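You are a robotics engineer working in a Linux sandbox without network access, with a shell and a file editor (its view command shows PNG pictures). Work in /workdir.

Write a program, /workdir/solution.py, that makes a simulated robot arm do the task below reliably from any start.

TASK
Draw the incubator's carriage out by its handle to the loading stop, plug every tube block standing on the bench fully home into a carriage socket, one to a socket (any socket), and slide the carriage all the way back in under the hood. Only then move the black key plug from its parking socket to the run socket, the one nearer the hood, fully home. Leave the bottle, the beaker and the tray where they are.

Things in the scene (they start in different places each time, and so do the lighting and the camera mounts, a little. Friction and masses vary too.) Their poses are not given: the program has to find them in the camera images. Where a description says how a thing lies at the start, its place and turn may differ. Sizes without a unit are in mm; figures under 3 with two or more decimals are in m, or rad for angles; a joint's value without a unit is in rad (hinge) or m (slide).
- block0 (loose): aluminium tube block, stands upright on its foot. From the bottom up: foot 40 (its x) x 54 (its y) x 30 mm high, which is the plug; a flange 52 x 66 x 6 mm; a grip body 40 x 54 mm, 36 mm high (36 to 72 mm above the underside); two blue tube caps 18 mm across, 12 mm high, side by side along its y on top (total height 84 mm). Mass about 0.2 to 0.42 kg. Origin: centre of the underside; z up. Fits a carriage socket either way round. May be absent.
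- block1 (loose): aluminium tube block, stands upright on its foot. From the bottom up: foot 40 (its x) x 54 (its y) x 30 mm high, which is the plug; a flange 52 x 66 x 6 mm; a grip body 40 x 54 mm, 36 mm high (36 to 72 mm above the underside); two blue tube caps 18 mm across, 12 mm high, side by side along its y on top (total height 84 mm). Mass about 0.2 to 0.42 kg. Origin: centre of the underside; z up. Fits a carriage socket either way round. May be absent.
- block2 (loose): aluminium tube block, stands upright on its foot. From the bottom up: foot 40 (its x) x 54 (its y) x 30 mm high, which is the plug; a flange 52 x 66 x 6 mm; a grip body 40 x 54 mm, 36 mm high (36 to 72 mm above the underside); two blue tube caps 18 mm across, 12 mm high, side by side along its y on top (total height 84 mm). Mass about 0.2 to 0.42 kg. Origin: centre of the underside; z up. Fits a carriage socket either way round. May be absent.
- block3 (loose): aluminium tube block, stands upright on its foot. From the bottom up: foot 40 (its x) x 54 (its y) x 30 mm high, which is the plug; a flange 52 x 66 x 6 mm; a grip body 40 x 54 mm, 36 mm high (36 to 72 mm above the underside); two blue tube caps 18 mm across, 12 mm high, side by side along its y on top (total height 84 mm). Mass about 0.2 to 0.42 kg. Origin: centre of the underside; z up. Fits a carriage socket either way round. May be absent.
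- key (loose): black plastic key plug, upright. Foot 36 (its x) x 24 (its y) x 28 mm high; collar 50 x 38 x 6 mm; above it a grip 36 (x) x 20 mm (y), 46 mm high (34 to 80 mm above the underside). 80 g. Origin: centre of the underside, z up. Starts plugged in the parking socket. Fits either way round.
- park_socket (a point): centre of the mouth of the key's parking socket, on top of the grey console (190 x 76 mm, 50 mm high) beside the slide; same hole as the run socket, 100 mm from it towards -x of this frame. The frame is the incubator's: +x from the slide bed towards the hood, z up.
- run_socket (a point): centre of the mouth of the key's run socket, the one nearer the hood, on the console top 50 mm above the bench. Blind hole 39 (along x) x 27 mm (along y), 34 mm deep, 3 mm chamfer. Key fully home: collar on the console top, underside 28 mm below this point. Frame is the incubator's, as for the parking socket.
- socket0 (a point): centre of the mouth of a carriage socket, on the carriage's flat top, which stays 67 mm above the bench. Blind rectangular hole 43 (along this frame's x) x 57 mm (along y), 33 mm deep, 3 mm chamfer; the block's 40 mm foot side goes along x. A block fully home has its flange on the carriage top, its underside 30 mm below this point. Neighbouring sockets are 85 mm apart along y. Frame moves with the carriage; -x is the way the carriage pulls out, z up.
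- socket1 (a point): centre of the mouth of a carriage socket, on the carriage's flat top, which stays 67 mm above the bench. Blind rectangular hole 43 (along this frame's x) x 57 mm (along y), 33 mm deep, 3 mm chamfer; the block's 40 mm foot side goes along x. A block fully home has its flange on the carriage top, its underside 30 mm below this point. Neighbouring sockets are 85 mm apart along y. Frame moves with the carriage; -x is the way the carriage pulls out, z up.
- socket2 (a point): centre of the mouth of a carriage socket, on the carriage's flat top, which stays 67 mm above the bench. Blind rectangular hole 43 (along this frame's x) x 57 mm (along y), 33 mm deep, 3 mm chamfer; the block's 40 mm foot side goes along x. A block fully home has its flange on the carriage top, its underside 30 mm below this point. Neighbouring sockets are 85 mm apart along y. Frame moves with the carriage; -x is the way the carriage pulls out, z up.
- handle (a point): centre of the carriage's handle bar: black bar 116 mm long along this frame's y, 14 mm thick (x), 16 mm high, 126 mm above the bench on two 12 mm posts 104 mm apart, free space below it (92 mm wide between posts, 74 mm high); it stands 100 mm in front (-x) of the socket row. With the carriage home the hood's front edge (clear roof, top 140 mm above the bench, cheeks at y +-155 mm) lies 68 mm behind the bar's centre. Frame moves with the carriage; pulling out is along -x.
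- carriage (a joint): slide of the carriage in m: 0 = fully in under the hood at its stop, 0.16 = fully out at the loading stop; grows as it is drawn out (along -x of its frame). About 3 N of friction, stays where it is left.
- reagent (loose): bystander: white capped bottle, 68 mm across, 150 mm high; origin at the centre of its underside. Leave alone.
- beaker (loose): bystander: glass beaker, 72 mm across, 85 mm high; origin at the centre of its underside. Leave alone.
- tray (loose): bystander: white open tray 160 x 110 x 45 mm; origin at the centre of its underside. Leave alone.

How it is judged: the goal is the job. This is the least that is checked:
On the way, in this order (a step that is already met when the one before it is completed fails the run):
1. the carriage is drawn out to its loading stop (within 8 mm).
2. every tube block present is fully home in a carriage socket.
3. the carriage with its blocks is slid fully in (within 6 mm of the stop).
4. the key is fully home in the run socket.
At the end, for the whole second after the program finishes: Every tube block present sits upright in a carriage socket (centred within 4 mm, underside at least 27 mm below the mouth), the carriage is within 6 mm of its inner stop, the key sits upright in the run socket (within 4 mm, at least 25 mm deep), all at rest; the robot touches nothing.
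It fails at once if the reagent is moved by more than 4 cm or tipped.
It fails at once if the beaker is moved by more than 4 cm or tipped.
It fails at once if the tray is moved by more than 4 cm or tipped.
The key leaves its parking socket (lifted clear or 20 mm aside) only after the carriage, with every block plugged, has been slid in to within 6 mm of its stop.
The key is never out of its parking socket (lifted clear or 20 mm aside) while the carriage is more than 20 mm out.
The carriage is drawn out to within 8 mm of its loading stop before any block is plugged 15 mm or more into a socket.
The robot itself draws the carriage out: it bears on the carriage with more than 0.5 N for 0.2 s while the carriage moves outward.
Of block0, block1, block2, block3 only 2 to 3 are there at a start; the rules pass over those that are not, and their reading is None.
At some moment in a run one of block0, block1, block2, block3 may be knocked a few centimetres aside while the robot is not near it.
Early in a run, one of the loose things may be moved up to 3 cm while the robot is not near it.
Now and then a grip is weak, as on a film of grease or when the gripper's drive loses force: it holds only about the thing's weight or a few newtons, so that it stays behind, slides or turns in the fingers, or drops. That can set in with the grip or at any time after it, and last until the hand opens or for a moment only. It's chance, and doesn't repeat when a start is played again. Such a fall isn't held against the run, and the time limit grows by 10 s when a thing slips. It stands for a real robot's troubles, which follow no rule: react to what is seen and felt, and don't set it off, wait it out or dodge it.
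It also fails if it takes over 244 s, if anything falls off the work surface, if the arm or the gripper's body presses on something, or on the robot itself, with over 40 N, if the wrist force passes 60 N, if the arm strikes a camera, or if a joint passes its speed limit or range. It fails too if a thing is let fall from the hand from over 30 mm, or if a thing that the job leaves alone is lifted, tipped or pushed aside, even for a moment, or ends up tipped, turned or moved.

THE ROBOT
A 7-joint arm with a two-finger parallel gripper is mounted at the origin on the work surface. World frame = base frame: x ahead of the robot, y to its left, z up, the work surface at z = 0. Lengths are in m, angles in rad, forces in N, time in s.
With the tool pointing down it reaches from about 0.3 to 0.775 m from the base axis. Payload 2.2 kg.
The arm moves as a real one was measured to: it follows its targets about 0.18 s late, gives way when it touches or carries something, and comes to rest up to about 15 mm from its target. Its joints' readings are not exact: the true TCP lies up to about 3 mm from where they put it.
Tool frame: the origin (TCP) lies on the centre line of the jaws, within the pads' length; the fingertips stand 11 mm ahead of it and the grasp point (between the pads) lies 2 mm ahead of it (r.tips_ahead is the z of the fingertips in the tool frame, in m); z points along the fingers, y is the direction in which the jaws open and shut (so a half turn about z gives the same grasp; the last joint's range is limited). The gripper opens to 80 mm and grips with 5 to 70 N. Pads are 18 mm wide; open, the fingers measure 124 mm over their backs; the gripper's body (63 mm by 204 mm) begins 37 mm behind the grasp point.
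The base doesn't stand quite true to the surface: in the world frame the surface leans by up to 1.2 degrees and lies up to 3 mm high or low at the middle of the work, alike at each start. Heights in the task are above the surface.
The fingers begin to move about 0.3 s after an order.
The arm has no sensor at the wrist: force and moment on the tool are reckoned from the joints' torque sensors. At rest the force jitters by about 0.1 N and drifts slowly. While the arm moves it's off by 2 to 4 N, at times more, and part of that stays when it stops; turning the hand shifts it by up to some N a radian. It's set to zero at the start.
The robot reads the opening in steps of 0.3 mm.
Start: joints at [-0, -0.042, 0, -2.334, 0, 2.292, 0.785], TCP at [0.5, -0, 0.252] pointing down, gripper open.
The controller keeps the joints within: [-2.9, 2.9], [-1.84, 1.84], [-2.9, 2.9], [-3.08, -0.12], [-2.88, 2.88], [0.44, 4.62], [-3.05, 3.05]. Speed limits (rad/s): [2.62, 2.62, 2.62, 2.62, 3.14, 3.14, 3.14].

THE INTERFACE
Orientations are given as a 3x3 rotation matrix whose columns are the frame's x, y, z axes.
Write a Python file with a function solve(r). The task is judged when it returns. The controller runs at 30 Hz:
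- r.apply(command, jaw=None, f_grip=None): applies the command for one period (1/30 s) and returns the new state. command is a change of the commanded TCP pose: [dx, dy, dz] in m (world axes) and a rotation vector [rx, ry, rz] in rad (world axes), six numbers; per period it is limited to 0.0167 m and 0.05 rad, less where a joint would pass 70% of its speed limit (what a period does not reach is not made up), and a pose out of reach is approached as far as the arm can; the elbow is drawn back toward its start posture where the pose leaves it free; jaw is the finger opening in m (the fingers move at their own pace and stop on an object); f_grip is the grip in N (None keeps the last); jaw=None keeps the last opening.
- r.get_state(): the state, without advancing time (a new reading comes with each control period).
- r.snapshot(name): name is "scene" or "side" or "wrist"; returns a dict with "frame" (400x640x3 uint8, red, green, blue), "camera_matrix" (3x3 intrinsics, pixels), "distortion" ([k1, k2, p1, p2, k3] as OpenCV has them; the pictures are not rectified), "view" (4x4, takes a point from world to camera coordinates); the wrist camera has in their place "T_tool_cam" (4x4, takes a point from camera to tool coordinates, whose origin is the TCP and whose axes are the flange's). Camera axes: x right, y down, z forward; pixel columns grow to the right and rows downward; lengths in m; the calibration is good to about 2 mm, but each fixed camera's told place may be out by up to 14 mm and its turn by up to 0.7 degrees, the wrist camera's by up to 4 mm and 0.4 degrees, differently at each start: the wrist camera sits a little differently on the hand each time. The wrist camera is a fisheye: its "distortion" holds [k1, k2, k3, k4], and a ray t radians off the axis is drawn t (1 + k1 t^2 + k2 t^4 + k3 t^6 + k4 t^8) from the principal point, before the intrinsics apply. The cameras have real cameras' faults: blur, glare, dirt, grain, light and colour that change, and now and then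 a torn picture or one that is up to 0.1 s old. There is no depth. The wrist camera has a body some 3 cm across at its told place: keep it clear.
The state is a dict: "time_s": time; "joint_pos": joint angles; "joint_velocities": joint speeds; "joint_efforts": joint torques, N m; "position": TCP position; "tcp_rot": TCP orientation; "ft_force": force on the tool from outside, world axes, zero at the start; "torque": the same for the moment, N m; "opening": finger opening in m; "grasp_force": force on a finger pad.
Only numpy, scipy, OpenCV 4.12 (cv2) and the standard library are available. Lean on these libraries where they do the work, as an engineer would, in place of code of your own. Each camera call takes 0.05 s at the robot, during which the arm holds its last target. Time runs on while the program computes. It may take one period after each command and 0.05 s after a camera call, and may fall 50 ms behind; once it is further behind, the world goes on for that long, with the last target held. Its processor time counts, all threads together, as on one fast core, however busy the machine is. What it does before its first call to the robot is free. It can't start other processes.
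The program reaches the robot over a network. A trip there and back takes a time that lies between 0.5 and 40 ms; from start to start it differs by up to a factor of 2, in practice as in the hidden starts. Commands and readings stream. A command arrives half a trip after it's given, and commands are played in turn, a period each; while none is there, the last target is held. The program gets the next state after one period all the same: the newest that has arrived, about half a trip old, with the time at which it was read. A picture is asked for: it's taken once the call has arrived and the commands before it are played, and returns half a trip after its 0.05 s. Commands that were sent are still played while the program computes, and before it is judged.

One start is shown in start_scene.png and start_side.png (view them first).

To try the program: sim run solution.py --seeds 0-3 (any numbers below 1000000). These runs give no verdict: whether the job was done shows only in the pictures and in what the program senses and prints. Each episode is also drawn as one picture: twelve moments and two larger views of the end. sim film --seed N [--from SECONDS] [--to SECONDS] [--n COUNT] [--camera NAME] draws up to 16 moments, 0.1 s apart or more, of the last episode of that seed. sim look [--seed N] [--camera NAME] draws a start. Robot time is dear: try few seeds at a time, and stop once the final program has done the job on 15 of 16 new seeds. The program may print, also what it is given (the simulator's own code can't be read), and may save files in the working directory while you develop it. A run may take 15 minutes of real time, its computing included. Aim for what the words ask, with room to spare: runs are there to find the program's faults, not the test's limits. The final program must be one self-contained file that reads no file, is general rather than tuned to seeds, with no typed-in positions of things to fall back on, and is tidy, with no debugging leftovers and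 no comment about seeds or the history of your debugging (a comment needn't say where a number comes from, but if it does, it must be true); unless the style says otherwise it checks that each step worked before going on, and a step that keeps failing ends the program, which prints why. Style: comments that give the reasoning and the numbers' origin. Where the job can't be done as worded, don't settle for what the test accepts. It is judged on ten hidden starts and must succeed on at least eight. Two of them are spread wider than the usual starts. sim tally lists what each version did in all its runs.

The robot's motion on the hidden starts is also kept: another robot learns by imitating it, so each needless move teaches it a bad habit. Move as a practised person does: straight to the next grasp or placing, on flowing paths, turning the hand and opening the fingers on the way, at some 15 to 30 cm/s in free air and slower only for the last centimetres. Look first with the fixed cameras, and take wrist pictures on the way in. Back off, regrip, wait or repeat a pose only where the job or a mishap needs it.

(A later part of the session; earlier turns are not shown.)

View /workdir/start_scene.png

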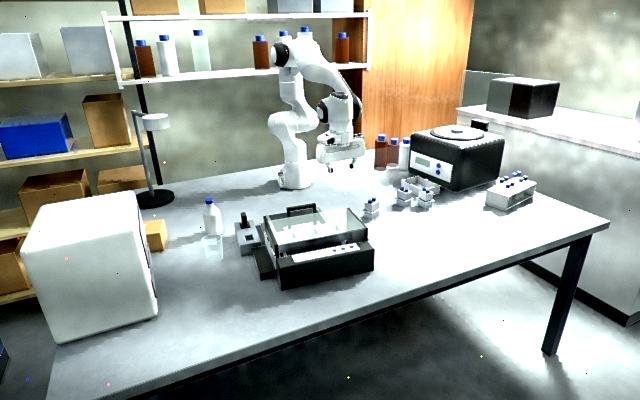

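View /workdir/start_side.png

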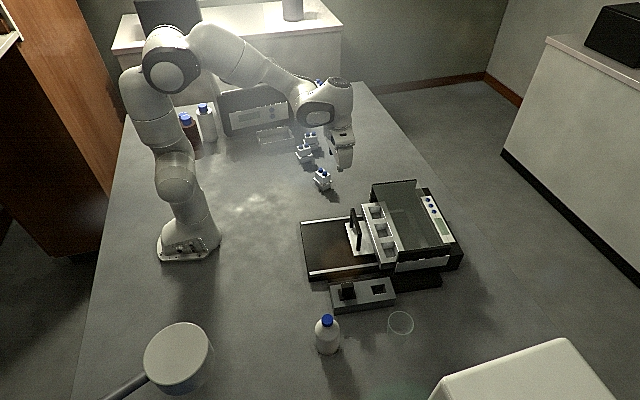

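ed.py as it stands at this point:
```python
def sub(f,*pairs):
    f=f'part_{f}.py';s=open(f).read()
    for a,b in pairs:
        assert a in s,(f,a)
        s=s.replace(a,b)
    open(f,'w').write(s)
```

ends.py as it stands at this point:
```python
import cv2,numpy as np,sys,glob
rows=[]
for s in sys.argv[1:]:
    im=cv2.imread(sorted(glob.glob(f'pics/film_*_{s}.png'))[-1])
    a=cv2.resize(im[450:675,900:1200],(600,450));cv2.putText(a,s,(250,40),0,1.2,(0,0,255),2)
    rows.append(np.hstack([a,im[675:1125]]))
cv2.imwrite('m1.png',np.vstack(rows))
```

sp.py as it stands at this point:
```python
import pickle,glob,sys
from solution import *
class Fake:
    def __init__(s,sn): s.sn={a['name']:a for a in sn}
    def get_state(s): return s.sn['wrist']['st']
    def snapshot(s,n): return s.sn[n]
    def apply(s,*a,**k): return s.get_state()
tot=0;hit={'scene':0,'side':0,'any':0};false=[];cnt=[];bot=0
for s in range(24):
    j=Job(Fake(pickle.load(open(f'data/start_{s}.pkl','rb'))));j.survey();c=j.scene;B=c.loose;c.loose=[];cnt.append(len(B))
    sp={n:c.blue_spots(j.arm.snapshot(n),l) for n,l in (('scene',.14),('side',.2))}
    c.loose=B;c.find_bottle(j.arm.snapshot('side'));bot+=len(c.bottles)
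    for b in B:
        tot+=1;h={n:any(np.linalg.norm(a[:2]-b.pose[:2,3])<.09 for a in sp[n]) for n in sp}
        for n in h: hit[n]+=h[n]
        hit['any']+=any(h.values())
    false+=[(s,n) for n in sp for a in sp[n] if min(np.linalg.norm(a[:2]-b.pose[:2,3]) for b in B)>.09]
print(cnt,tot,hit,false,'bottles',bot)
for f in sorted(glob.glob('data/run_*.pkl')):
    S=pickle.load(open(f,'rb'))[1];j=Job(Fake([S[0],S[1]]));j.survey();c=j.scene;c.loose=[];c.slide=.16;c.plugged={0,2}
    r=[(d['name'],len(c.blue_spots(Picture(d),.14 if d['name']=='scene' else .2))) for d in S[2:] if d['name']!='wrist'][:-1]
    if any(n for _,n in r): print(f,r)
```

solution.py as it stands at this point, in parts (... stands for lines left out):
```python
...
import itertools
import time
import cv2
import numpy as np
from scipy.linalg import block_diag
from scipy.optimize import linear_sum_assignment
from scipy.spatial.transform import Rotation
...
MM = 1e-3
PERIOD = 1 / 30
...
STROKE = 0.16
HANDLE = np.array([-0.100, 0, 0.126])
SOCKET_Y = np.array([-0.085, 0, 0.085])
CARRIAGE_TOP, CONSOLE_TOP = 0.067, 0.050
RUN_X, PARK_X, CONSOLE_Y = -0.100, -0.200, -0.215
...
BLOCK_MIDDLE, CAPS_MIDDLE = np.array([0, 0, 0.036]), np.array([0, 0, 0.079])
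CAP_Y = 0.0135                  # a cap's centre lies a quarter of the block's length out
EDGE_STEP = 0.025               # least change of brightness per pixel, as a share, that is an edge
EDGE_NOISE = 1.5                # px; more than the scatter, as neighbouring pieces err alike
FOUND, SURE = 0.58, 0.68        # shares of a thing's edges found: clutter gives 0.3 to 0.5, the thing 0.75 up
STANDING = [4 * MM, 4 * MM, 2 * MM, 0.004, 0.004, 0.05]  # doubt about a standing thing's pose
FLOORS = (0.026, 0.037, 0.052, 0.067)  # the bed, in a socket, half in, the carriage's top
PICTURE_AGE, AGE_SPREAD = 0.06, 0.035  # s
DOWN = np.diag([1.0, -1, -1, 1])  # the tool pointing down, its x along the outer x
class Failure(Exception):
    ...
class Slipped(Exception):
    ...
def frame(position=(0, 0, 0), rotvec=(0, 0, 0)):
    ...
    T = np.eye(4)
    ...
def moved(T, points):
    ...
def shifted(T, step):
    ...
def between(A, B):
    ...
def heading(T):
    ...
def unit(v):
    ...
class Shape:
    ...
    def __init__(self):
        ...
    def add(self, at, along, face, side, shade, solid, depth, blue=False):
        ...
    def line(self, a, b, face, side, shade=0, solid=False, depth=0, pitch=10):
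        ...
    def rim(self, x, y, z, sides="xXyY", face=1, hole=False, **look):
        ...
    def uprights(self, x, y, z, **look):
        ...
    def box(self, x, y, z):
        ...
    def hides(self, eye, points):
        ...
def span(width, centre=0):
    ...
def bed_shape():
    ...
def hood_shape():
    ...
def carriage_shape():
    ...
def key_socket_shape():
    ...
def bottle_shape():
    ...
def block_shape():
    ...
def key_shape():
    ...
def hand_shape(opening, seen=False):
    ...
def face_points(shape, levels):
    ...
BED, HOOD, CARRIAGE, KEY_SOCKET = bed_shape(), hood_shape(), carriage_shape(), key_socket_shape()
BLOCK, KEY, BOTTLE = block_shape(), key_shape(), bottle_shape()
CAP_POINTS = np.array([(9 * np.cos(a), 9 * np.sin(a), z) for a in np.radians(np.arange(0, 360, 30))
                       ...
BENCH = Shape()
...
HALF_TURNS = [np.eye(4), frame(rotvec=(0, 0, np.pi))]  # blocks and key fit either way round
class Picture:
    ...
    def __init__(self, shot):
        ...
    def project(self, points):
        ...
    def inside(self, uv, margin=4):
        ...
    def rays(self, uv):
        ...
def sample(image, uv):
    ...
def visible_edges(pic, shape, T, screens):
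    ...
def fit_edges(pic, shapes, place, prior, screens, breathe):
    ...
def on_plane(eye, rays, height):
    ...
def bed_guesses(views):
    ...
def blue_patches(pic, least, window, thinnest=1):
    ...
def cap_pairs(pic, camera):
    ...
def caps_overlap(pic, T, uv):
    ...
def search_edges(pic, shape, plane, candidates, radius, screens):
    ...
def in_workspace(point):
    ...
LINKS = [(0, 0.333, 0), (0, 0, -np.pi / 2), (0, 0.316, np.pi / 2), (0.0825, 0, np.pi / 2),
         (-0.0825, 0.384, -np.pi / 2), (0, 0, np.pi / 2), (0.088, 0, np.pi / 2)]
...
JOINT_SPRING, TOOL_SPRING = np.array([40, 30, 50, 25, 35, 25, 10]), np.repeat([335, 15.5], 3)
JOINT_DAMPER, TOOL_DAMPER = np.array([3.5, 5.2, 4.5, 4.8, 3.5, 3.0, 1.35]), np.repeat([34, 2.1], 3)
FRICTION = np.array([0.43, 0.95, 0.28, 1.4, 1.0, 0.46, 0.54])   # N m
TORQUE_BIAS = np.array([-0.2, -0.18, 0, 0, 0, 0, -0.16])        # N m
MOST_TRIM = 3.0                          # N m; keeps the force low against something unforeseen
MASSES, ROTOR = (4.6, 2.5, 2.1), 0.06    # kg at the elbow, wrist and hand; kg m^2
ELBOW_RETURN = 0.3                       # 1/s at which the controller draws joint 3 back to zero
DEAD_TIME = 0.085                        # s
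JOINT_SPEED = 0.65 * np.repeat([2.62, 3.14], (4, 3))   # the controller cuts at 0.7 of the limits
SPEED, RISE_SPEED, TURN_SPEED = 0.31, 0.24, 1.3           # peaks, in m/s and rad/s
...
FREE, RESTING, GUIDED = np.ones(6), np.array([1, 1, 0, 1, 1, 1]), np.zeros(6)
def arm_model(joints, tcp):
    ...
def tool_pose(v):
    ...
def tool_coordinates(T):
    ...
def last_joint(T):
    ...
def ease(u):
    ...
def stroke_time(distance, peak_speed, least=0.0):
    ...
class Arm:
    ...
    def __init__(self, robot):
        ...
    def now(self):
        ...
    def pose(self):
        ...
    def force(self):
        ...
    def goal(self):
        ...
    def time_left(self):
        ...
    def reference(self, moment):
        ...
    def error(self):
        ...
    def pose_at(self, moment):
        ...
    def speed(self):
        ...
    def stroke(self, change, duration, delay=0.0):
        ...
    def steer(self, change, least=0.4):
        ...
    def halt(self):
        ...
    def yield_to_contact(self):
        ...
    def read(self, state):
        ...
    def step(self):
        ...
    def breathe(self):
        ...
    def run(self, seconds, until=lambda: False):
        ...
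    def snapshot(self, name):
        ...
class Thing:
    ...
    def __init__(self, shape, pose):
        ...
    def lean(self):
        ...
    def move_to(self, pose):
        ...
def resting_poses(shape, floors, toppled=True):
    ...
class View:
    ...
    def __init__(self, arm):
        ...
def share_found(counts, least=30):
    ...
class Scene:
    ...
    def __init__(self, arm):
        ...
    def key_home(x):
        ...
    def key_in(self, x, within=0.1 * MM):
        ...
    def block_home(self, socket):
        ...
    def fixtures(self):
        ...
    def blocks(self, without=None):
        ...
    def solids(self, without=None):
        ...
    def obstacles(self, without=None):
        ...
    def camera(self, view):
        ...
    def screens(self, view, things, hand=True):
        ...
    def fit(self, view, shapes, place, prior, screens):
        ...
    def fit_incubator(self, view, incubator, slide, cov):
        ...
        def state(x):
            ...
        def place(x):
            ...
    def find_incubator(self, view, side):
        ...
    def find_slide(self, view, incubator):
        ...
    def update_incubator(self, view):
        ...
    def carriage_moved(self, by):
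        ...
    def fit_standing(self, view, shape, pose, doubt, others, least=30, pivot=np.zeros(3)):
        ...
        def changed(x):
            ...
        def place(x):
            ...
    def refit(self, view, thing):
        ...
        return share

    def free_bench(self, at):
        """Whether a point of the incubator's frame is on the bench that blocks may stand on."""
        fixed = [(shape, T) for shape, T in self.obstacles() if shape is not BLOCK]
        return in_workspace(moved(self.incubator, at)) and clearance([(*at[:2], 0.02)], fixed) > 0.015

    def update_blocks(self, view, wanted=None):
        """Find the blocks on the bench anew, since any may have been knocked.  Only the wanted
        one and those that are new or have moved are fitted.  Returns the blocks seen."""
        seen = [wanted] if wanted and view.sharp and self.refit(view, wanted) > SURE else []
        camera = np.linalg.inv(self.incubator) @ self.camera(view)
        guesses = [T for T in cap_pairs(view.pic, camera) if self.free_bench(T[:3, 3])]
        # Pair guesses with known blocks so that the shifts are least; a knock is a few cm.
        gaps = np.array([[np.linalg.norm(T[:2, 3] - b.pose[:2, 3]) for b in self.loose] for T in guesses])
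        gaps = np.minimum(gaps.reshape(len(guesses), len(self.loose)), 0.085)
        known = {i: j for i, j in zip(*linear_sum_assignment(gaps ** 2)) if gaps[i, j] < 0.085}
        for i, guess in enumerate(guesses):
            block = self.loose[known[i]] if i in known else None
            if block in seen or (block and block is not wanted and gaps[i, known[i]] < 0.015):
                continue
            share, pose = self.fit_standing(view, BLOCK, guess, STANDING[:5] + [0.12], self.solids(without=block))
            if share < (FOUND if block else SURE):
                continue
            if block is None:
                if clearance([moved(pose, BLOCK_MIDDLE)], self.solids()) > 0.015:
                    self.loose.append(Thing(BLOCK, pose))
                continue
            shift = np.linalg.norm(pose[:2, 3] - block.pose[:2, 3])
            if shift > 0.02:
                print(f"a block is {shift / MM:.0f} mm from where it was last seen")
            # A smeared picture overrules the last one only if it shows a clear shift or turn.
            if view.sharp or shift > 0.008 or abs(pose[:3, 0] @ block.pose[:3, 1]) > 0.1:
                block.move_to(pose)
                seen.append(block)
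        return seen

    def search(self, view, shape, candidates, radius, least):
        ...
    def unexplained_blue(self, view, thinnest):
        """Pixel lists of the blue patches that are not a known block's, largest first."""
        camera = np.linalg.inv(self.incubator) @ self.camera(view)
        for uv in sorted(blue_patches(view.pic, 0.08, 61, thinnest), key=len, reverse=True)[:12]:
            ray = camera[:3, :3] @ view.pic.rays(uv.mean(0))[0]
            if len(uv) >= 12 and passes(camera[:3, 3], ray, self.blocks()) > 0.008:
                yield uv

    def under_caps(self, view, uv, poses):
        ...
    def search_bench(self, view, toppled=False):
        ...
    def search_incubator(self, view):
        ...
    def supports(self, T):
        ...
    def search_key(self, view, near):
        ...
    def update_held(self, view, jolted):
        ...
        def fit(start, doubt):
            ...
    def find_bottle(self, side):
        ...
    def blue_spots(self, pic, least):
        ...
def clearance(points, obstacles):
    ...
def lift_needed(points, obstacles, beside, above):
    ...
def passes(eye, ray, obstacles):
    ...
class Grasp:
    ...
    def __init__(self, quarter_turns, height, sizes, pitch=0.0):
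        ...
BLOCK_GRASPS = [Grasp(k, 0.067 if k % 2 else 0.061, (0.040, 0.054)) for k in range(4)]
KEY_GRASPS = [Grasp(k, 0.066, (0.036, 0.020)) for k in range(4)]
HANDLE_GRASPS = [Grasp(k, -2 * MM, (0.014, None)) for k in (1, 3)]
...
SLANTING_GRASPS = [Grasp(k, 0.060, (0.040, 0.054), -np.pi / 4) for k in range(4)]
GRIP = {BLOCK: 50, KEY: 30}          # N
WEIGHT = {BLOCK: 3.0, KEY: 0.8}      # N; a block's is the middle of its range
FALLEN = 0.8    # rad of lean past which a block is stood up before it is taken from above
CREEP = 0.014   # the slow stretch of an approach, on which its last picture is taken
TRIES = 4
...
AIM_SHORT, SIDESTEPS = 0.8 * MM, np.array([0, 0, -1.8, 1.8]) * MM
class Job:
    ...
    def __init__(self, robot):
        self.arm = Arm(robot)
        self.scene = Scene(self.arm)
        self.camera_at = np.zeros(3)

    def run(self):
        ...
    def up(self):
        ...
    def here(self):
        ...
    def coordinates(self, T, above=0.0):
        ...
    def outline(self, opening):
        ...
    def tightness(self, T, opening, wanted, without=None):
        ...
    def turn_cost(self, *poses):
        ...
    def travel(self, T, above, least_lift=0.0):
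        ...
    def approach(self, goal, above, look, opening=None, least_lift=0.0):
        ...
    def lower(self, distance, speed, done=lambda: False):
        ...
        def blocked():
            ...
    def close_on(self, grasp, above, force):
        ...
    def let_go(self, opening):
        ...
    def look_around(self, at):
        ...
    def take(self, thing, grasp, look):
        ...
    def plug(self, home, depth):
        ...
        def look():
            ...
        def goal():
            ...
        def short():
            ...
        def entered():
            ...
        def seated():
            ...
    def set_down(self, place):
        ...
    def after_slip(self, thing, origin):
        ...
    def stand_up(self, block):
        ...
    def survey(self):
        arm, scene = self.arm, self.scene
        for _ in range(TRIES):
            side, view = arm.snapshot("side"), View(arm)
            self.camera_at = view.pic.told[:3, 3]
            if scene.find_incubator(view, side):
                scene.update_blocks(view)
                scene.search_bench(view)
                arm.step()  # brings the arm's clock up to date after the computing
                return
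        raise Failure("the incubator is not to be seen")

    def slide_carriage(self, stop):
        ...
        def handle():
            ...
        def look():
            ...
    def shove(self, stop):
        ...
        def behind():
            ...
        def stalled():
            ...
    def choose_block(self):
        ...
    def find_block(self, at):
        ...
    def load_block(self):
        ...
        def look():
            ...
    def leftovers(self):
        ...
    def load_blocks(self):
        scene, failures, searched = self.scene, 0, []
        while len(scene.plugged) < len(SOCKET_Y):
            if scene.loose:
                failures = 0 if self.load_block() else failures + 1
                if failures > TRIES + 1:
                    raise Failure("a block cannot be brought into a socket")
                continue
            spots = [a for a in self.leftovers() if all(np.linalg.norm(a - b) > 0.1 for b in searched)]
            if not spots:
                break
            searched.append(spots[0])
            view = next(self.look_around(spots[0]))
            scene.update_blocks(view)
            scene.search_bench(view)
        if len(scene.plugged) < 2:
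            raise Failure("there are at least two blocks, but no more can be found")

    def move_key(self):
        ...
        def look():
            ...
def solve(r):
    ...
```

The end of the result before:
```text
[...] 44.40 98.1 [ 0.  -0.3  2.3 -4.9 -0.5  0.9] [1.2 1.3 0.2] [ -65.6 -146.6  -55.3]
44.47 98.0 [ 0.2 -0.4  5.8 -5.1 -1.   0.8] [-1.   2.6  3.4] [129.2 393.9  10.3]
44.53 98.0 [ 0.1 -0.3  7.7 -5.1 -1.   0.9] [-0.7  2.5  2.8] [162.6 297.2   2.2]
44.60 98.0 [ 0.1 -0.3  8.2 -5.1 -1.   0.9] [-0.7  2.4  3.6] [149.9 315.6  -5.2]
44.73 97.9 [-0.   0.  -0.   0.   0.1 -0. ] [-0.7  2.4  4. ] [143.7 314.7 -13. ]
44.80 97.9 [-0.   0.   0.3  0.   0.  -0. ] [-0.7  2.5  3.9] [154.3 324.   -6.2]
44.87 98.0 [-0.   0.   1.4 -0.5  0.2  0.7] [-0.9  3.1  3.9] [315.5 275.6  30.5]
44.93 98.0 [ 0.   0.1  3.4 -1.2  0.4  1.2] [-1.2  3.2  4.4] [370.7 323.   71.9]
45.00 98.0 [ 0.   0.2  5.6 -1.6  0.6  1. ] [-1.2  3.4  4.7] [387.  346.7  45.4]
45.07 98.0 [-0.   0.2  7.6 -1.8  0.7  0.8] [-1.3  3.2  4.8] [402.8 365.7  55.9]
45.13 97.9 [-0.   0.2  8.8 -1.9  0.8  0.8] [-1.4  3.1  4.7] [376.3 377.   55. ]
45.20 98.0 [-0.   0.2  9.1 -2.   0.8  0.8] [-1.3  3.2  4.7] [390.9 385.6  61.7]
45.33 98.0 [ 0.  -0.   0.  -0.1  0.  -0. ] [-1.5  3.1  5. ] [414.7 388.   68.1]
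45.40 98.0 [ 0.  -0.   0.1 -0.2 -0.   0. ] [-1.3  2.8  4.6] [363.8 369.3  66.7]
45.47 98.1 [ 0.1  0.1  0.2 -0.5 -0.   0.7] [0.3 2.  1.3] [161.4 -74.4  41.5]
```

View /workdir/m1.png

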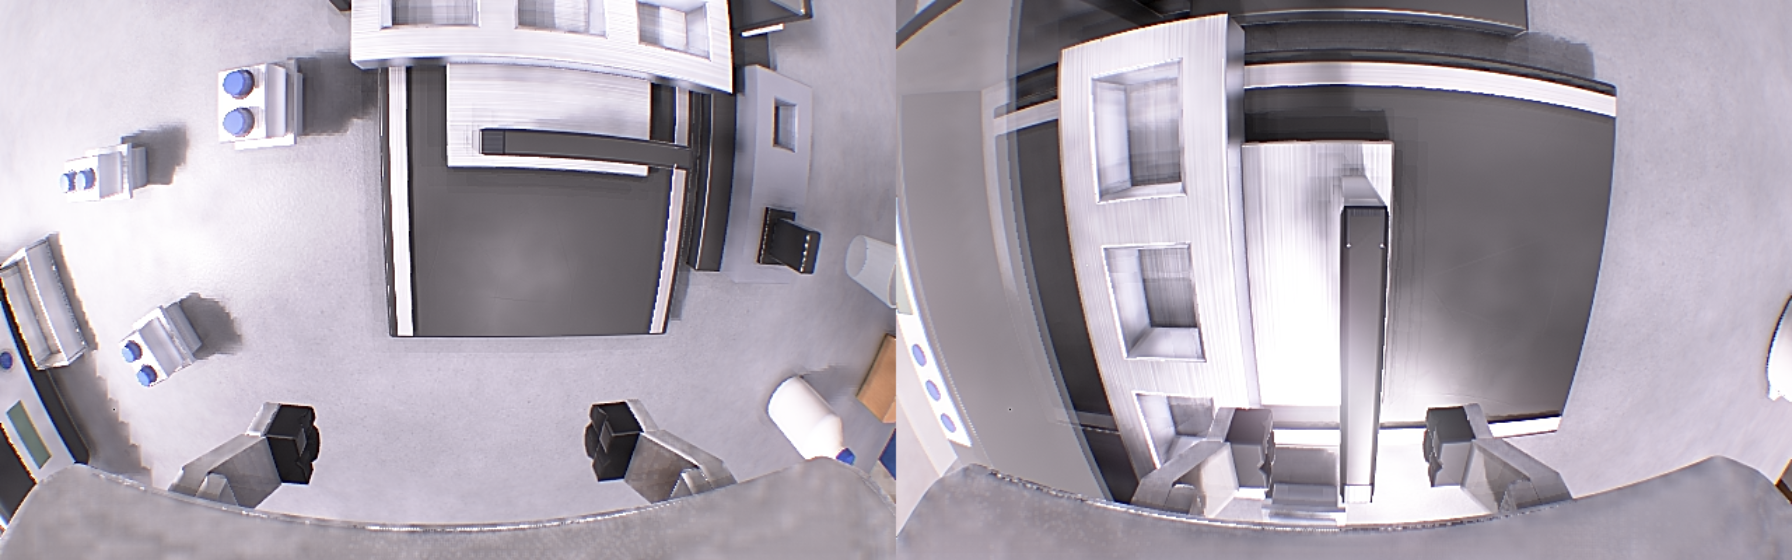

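```bash
cd /workdir; export OPENBLAS_NUM_THREADS=1; python3 - <<'P'
from ed import sub
sub('scene',('''        camera = np.linalg.inv(self.incubator) @ self.camera(view)
        guesses = [T for T in cap_pairs(view.pic, camera) if self.free_bench(T[:3, 3])]
''','''        guesses = self.block_guesses(view)
'''),("    def update_blocks(",'''    def block_guesses(self, view):
        camera = np.linalg.inv(self.incubator) @ self.camera(view)
        return [T for T in cap_pairs(view.pic, camera) if self.free_bench(T[:3, 3])]

    def update_blocks('''))
sub('job',('''        self.camera_at = np.zeros(3)
''','''        self.camera_at = np.zeros(3)  # the wrist camera's place in the tool frame
        self.doubtful = []            # where the first picture showed caps but no block's edges
'''),('''                scene.search_bench(view)
                arm.step()''','''                scene.search_bench(view)
                self.doubtful = [T[:3, 3] for T in scene.block_guesses(view)
                                 if clearance([moved(T, BLOCK_MIDDLE)], scene.blocks()) > 0.02]
                arm.step()'''),
('''        while len(scene.plugged) < len(SOCKET_Y):
''','''        expected = self.first_count + len(self.doubtful)
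        while len(scene.plugged) < len(SOCKET_Y):
'''),
('''            spots = [a for a in self.leftovers() if all(np.linalg.norm(a - b) > 0.1 for b in searched)]
''','''            spots = (self.doubtful if len(scene.plugged) < self.expected else []) + self.leftovers()
            spots = [a for a in spots if all(np.linalg.norm(a - b) > 0.1 for b in searched)]
'''),("        expected = self.first_count + len(self.doubtful)\n",""),
("no block's edges\n","no block's edges\n        self.expected = 0             # how many blocks it showed, counting those\n"),
("scene.blocks()) > 0.02]\n","scene.blocks()) > 0.02]\n                self.expected = len(scene.loose) + len(self.doubtful)\n"))
P
python3 build.py; python3 - <<'P'
import pickle,glob
from solution import *
class Fake:
    def __init__(s,sn): s.sn={a['name']:a for a in sn}
    def get_state(s): return s.sn['wrist']['st']
    def snapshot(s,n): return s.sn[n]
    def apply(s,*a,**k): return s.get_state()
for f in sorted(glob.glob('data/start_*.pkl'))+sorted(glob.glob('data/run_*.pkl')):
    d=pickle.load(open(f,'rb'));d=d if 'start' in f else d[1][:2]
    j=Job(Fake(d));j.survey();print(f[5:-4],len(j.scene.loose),[np.round(a*1e3) for a in j.doubtful] or '',end=' | ')
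P
sed -n '/^class Job/,$p' solution.py | sed -n '/def plug/,/def set_down/p;/def load_block(/,$p'
```

```text
start_0 3  | start_1 3  | start_10 3  | start_11 2  | start_12 3  | start_13 3  | start_14 2  | start_15 2  | start_16 3  | start_17 2  | start_18 2  | start_19 2  | start_2 2  | start_20 2  | start_21 3  | start_22 2  | start_23 3  | start_3 2  | start_4 2  | start_5 2  | start_6 2  | start_7 2  | start_8 3  | start_9 3  | run_10 3  | run_102 2  | run_109 3  | run_11 2  | run_110 3  | run_12 3  | run_13 3  | run_14 2  | run_15 2  | run_16 3  | run_17 2  | run_18 2  | run_19 2  | run_2 2  | run_20 2  | run_21 3  | run_22 2  | run_23 3  | run_24 2 [array([-138.,  383.,    0.])] | run_25 3  | run_3 2  | run_4 2  | run_5 2  | run_6 2  | run_7 2  | run_8 3  | run_9 3  |     def plug(self, home, depth):
        """Carry the held thing to home() and put it in; tells whether it went fully home."""
        arm, scene = self.arm, self.scene
        thing, attempt = scene.held, 0

        def look():
            view = View(arm)
            held = scene.update_held(view, jolted=attempt > 0)
            return scene.update_incubator(view) and held

        def goal():
            T = frame((-AIM_SHORT, 0, 0)) @ home() @ np.linalg.inv(thing.pose)
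            return T @ frame((SIDESTEPS[attempt], 0, 0))

        def short():
            return (self.here @ thing.pose)[2, 3] - home()[2, 3]

        def entered():
            return short() < depth - 4 * MM  # past the 3 mm chamfer

        def seated():
            return short() < 2 * MM and arm.speed < 0.005 and -arm.error[:3] @ self.up > 1.5 * MM

        above = depth + 0.009
        for attempt in range(len(SIDESTEPS)):
            # Straight up until the fingertips would be clear of a thing that stayed behind.
            lined_up = self.approach(goal, above, look, least_lift=0.036 * (attempt == 0))
            off = self.coordinates(goal(), above) - arm.goal
            if not lined_up and (attempt == 0 or np.linalg.norm(off[:3]) > 3 * MM):
                continue  # if the pictures stay unclear, later attempts go by touch
            # The foot has 1.5 mm of play and slides poorly on the chamfer, so the hand goes
            # into the mouth slowly, and still corrects sideways while it bears on the rim.
            arm.stroke(-self.up * 0.020, 1.15)
            arm.run(0.4)
            arm.firm = RESTING
            if not (arm.run(1.5, until=entered) or (arm.speed > 0.003 and arm.run(0.5, until=entered))):
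                print("caught on the socket's rim")
                arm.yield_to_contact()
                arm.firm = FREE
                continue
            arm.firm = GUIDED
            way = above - 0.020
            for push in range(3):
                # Aim 4 mm past home, so that it bears down lightly.
                self.lower(way + 4 * MM, 0.07, done=seated)
                arm.run(0.3, until=lambda: arm.speed < 0.005)
                arm.yield_to_contact()
                look()  # it may have slid up in the fingers and not down into the hole
                way = short()
                if way < 2.5 * MM:
                    return True
                if way > depth - 0.006:
                    break
                if push and way < 0.008:
                    return True  # it won't go deeper: it has slid down in the fingers unseen
            arm.firm = FREE
        return False

    def set_down(self, place):
    def load_block(self):
        """Plug one block, or deal with what stops that; tells whether it is plugged."""
        arm, scene = self.arm, self.scene
        block, grasp, socket, turn = self.choose_block()
        origin, sightings = block.pose, []

        def look():
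            view = View(arm)
            scene.update_incubator(view)
            sightings.append(block in scene.update_blocks(view, wanted=block))
            return sightings[-1]

        try:
            if block.lean > FALLEN:
                self.stand_up(block)
                at = moved(block.pose, (0, 0, 0.04))
            elif not self.take(block, grasp, look):
                if sightings[-1]:
                    return False
                at = origin[:3, 3]
            else:
                origin = self.here @ block.pose
                if self.plug(lambda: scene.block_home(socket) @ turn, 0.030):
                    scene.loose.remove(block)
                    scene.plugged.add(socket)
                    self.let_go(grasp.loose)
                    print(f"a block is plugged into socket {socket}")
                    return True
                self.set_down(origin)  # a fresh grip may do better
                at = origin[:3, 3]
        except Slipped:
            at = self.after_slip(block, origin)
        scene.loose.remove(block)
        self.find_block(at)
        return False

    def leftovers(self):
        """Where the fixed cameras see what may be another block.  Grain can look like a cap,
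        more so in the side camera, but not twice in the same place."""
        lasting = []
        for name, least in (("scene", 0.14), ("side", 0.2)):
            spots = self.scene.blue_spots(self.arm.snapshot(name), least)
            again = self.scene.blue_spots(self.arm.snapshot(name), least) if spots else []
            lasting += [a for a in spots if any(np.linalg.norm(a - b) < 0.02 for b in again)]
        return lasting

    def load_blocks(self):
        scene, failures, searched = self.scene, 0, []
        while len(scene.plugged) < len(SOCKET_Y):
            if scene.loose:
                failures = 0 if self.load_block() else failures + 1
                if failures > TRIES + 1:
                    raise Failure("a block cannot be brought into a socket")
                continue
            spots = (self.doubtful if len(scene.plugged) < self.expected else []) + self.leftovers()
            spots = [a for a in spots if all(np.linalg.norm(a - b) > 0.1 for b in searched)]
            if not spots:
                break
            searched.append(spots[0])
            view = next(self.look_around(spots[0]))
            scene.update_blocks(view)
            scene.search_bench(view)
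        if len(scene.plugged) < 2:
            raise Failure("there are at least two blocks, but no more can be found")

    def move_key(self):
        arm, scene = self.arm, self.scene
        key = scene.key
        scene.find_bottle(arm.snapshot("side"))

        def look():
            view = View(arm)
            return scene.update_incubator(view) and (scene.key_in(PARK_X) or scene.refit(view, key) > FOUND)

        for _ in range(TRIES + 2):
            # Of the two ways round, the one nearer to how the key now stands.
            turn = HALF_TURNS[int(key.pose[0, 0] < 0)]
            origin, home = key.pose, scene.key_home(RUN_X) @ turn
            # Held askew it would topple off a socket's rim, but it rights itself between the two.
            flat = frame(((PARK_X + RUN_X) / 2, CONSOLE_Y, CONSOLE_TOP)) @ turn
            grasp = min(KEY_GRASPS, key=lambda g: self.turn_cost(origin @ g.pose, home @ g.pose) + 6 * max(
                self.tightness(T @ g.pose, g.wide, 0.012, key) for T in (origin, home)))
            try:
                if self.take(key, grasp, look):
                    if self.plug(lambda: home, 0.028):
                        self.let_go(grasp.wide)
                        key.pose = home
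                        arm.stroke(self.up * 0.06, 0.8)
                        arm.run(0.85)
                        view = View(arm)
                        scene.update_incubator(view)
                        if scene.refit(view, key) > FOUND and scene.key_in(RUN_X, 3 * MM):
                            return
                    else:
                        self.set_down(flat)  # a fresh grip may do better
                at = key.pose[:3, 3]
            except Slipped:
                at = self.after_slip(key, flat)
            if not any(scene.search_key(view, at) for view in self.look_around(at)):
                raise Failure("the key has toppled or is out of sight")
            if scene.key_in(RUN_X, 3 * MM):
                return
        raise Failure("the key does not go into the run socket")


def solve(r):
    try:
        Job(r).run()
        print("done: blocks plugged, carriage in, key in the run socket")
    except Failure as failure:
        print("stopped:", failure)
```

```bash
cd /workdir; export OPENBLAS_NUM_THREADS=1; python3 build.py; wc -l solution.py; grep -n -i -E 'seed|#DEV|debug' solution.py; awk 'length>120' solution.py | wc -l; md5sum solution.py; sim run solution.py --seeds 112-115 | sed 's/ (forces smoothed.*limit)//' | grep -v -e drawn -e printed; python3 ends.py 112 113 114 115
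```

```text
1804 solution.py
0
63ca6e62db36f3047565d7ee5523be86  solution.py
seed 112: ran (38.43 s, 0.43 s of it while the program computed)
  peaks: {'wrist_N': 11.41, 'joint_speed': 0.44}
    the carriage is out
    a block is plugged into socket 0
    a block is 21 mm from where it was last seen
    a block is plugged into socket 2
    the carriage is in
    done: blocks plugged, carriage in, key in the run socket
seed 113: ran (38.45 s, 0.42 s of it while the program computed)
  peaks: {'wrist_N': 12.05, 'joint_speed': 0.37}
    the carriage is out
    a block is 31 mm from where it was last seen
    a block is plugged into socket 0
    a block is plugged into socket 2
    the carriage is in
    done: blocks plugged, carriage in, key in the run socket
seed 114: ran (48.88 s, 0.68 s of it while the program computed)
  peaks: {'wrist_N': 11.57, 'joint_speed': 0.38}
    the carriage is out
    a block is plugged into socket 0
    a block is 58 mm from where it was last seen
    a block is plugged into socket 1
    a block is plugged into socket 2
    the carriage is in
    done: blocks plugged, carriage in, key in the run socket
seed 115: ran (41.53 s, 0.85 s of it while the program computed)
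  peaks: {'wrist_N': 10.44, 'joint_speed': 0.57}
    the carriage is out
    a block is plugged into socket 0
    a block is plugged into socket 2
    the carriage is in
    done: blocks plugged, carriage in, key in the run socket
4 run
```

View /workdir/m1.png

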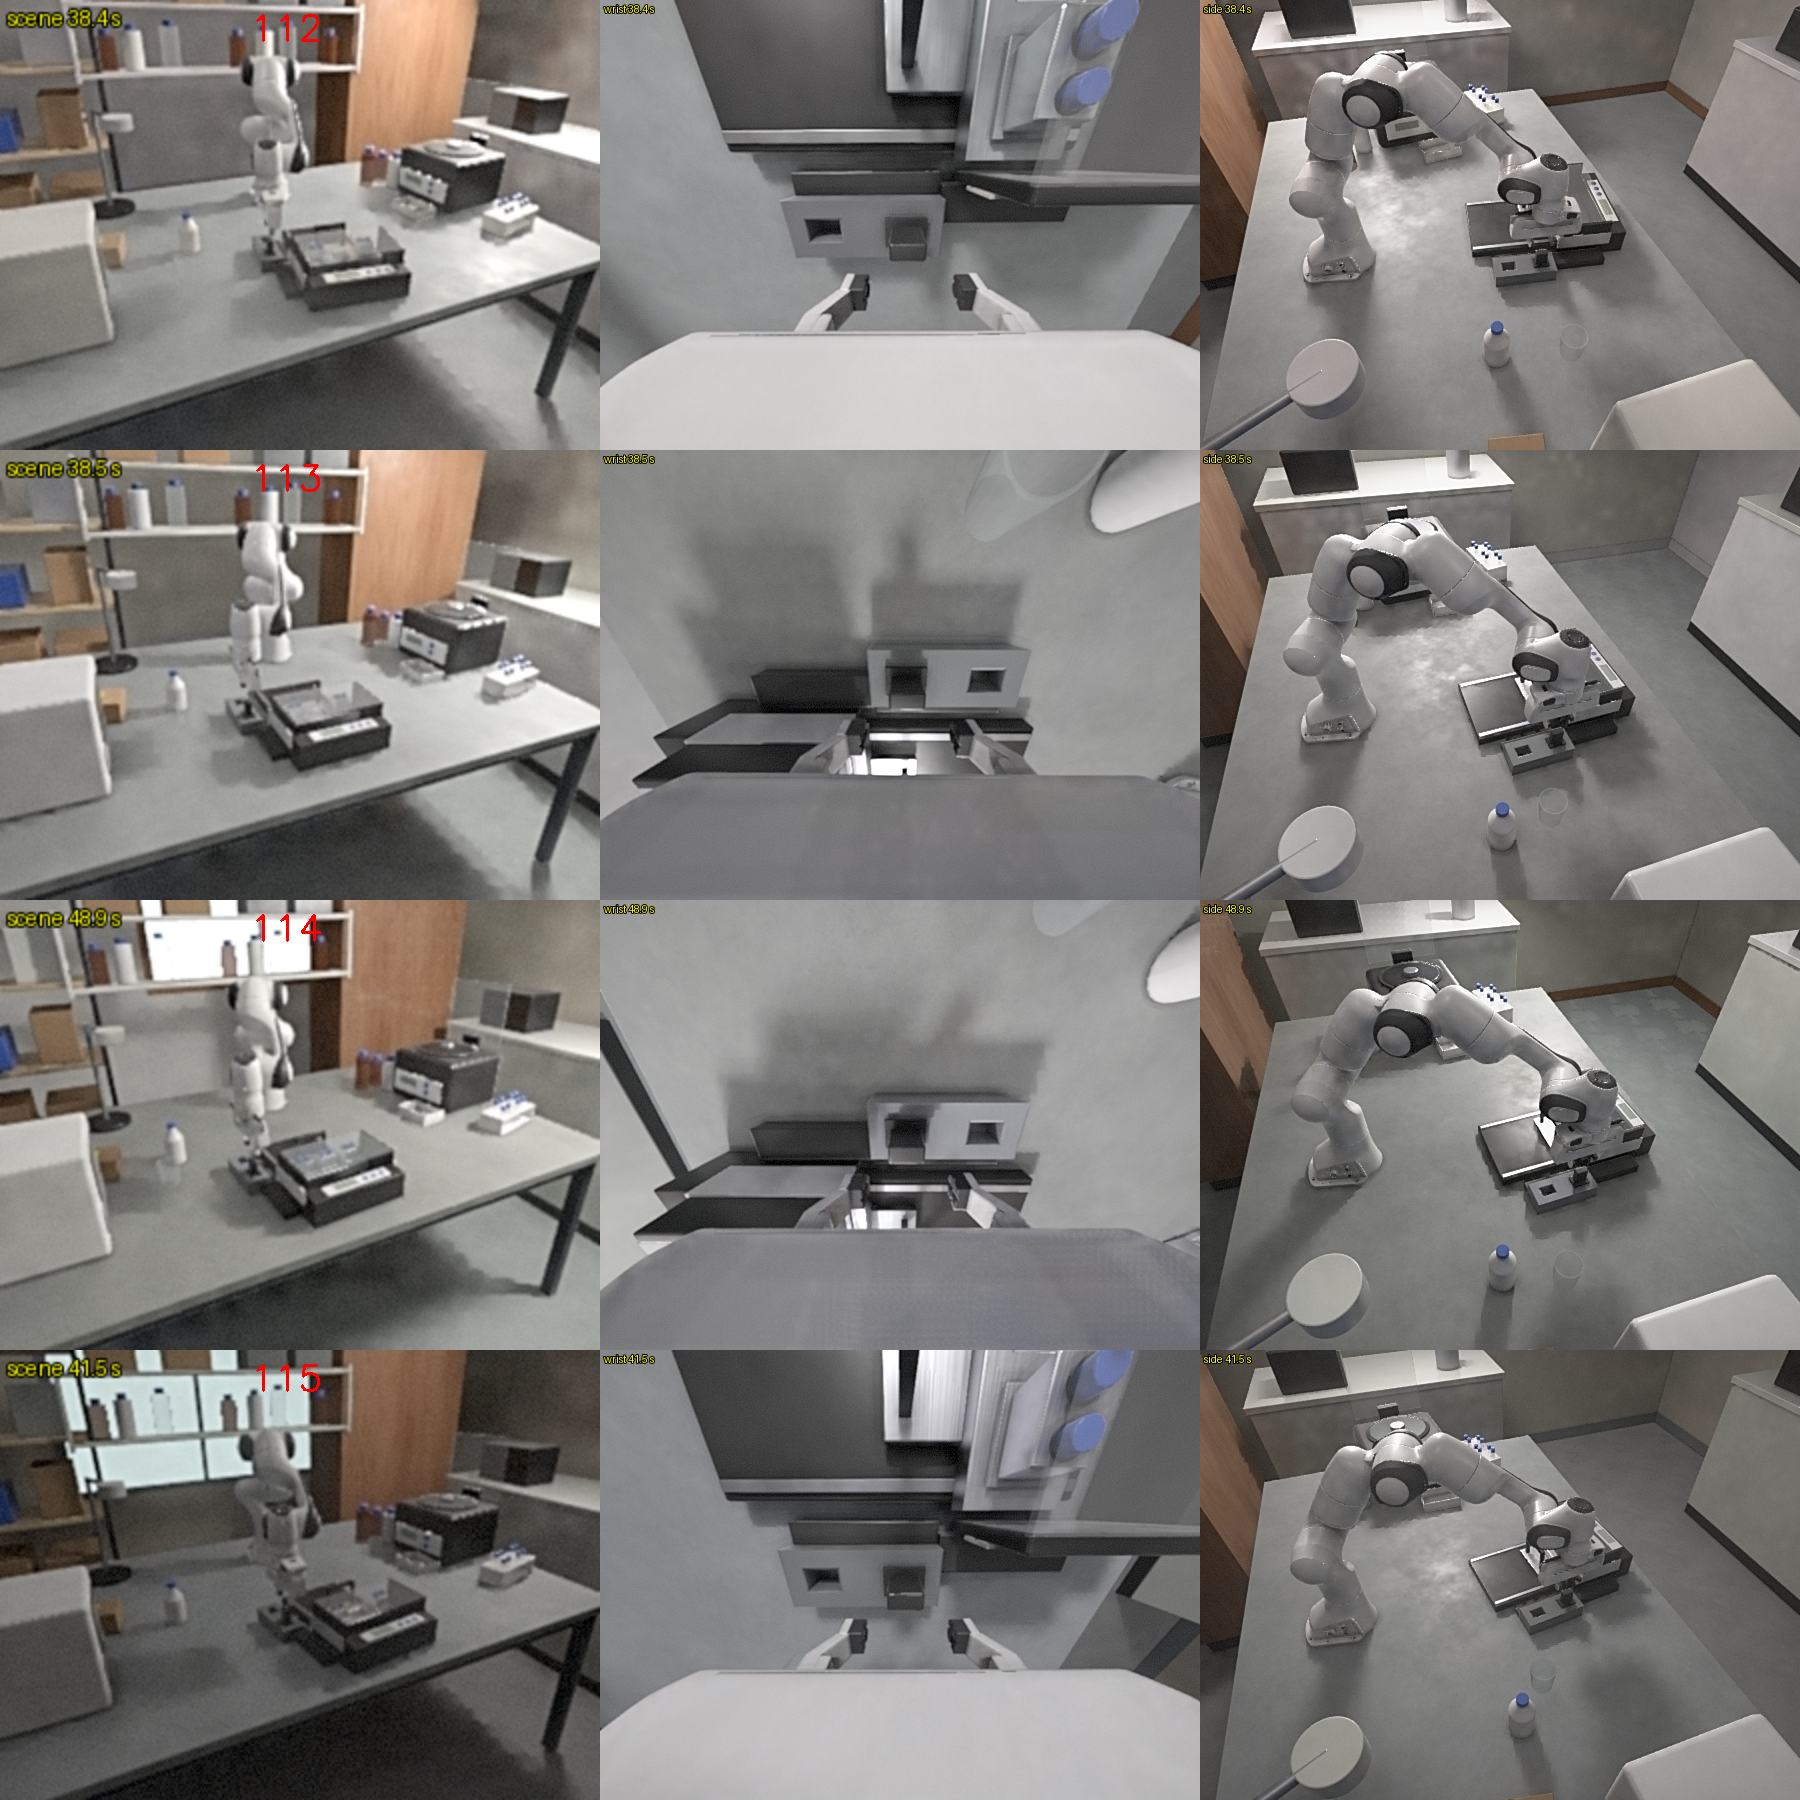

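```bash
cd /workdir; export OPENBLAS_NUM_THREADS=1; sim run solution.py --seeds 116-119 | sed 's/ (forces smoothed.*limit)//' | grep -v -e drawn -e printed; python3 ends.py 116 117 118 119
```

View /workdir/m1.png

```text
seed 116: ran (40.78 s, 0.54 s of it while the program computed)
  peaks: {'wrist_N': 11.19, 'joint_speed': 0.42}
    the carriage is out
    a block is plugged into socket 0
    a block is plugged into socket 2
    the carriage is in
    done: blocks plugged, carriage in, key in the run socket
seed 117: ran (40.75 s, 0.54 s of it while the program computed)
  peaks: {'wrist_N': 12.65, 'joint_speed': 0.46}
    the carriage is out
    a block is plugged into socket 0
    a block is plugged into socket 2
    the carriage is in
    done: blocks plugged, carriage in, key in the run socket
seed 118: ran (49.89 s, 0.72 s of it while the program computed)
  peaks: {'wrist_N': 10.65, 'joint_speed': 0.47}
    the carriage is out
    a block is plugged into socket 0
    a block is plugged into socket 2
    the carriage is in
    done: blocks plugged, carriage in, key in the run socket
seed 119: ran (53.62 s, 0.63 s of it while the program computed)
  peaks: {'wrist_N': 11.2, 'joint_speed': 0.58}
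    the carriage is out
    a block is plugged into socket 0
    a block is plugged into socket 1
    caught on the socket's rim
    caught on the socket's rim
    a block is plugged into socket 2
    the carriage is in
    done: blocks plugged, carriage in, key in the run socket
4 run
```

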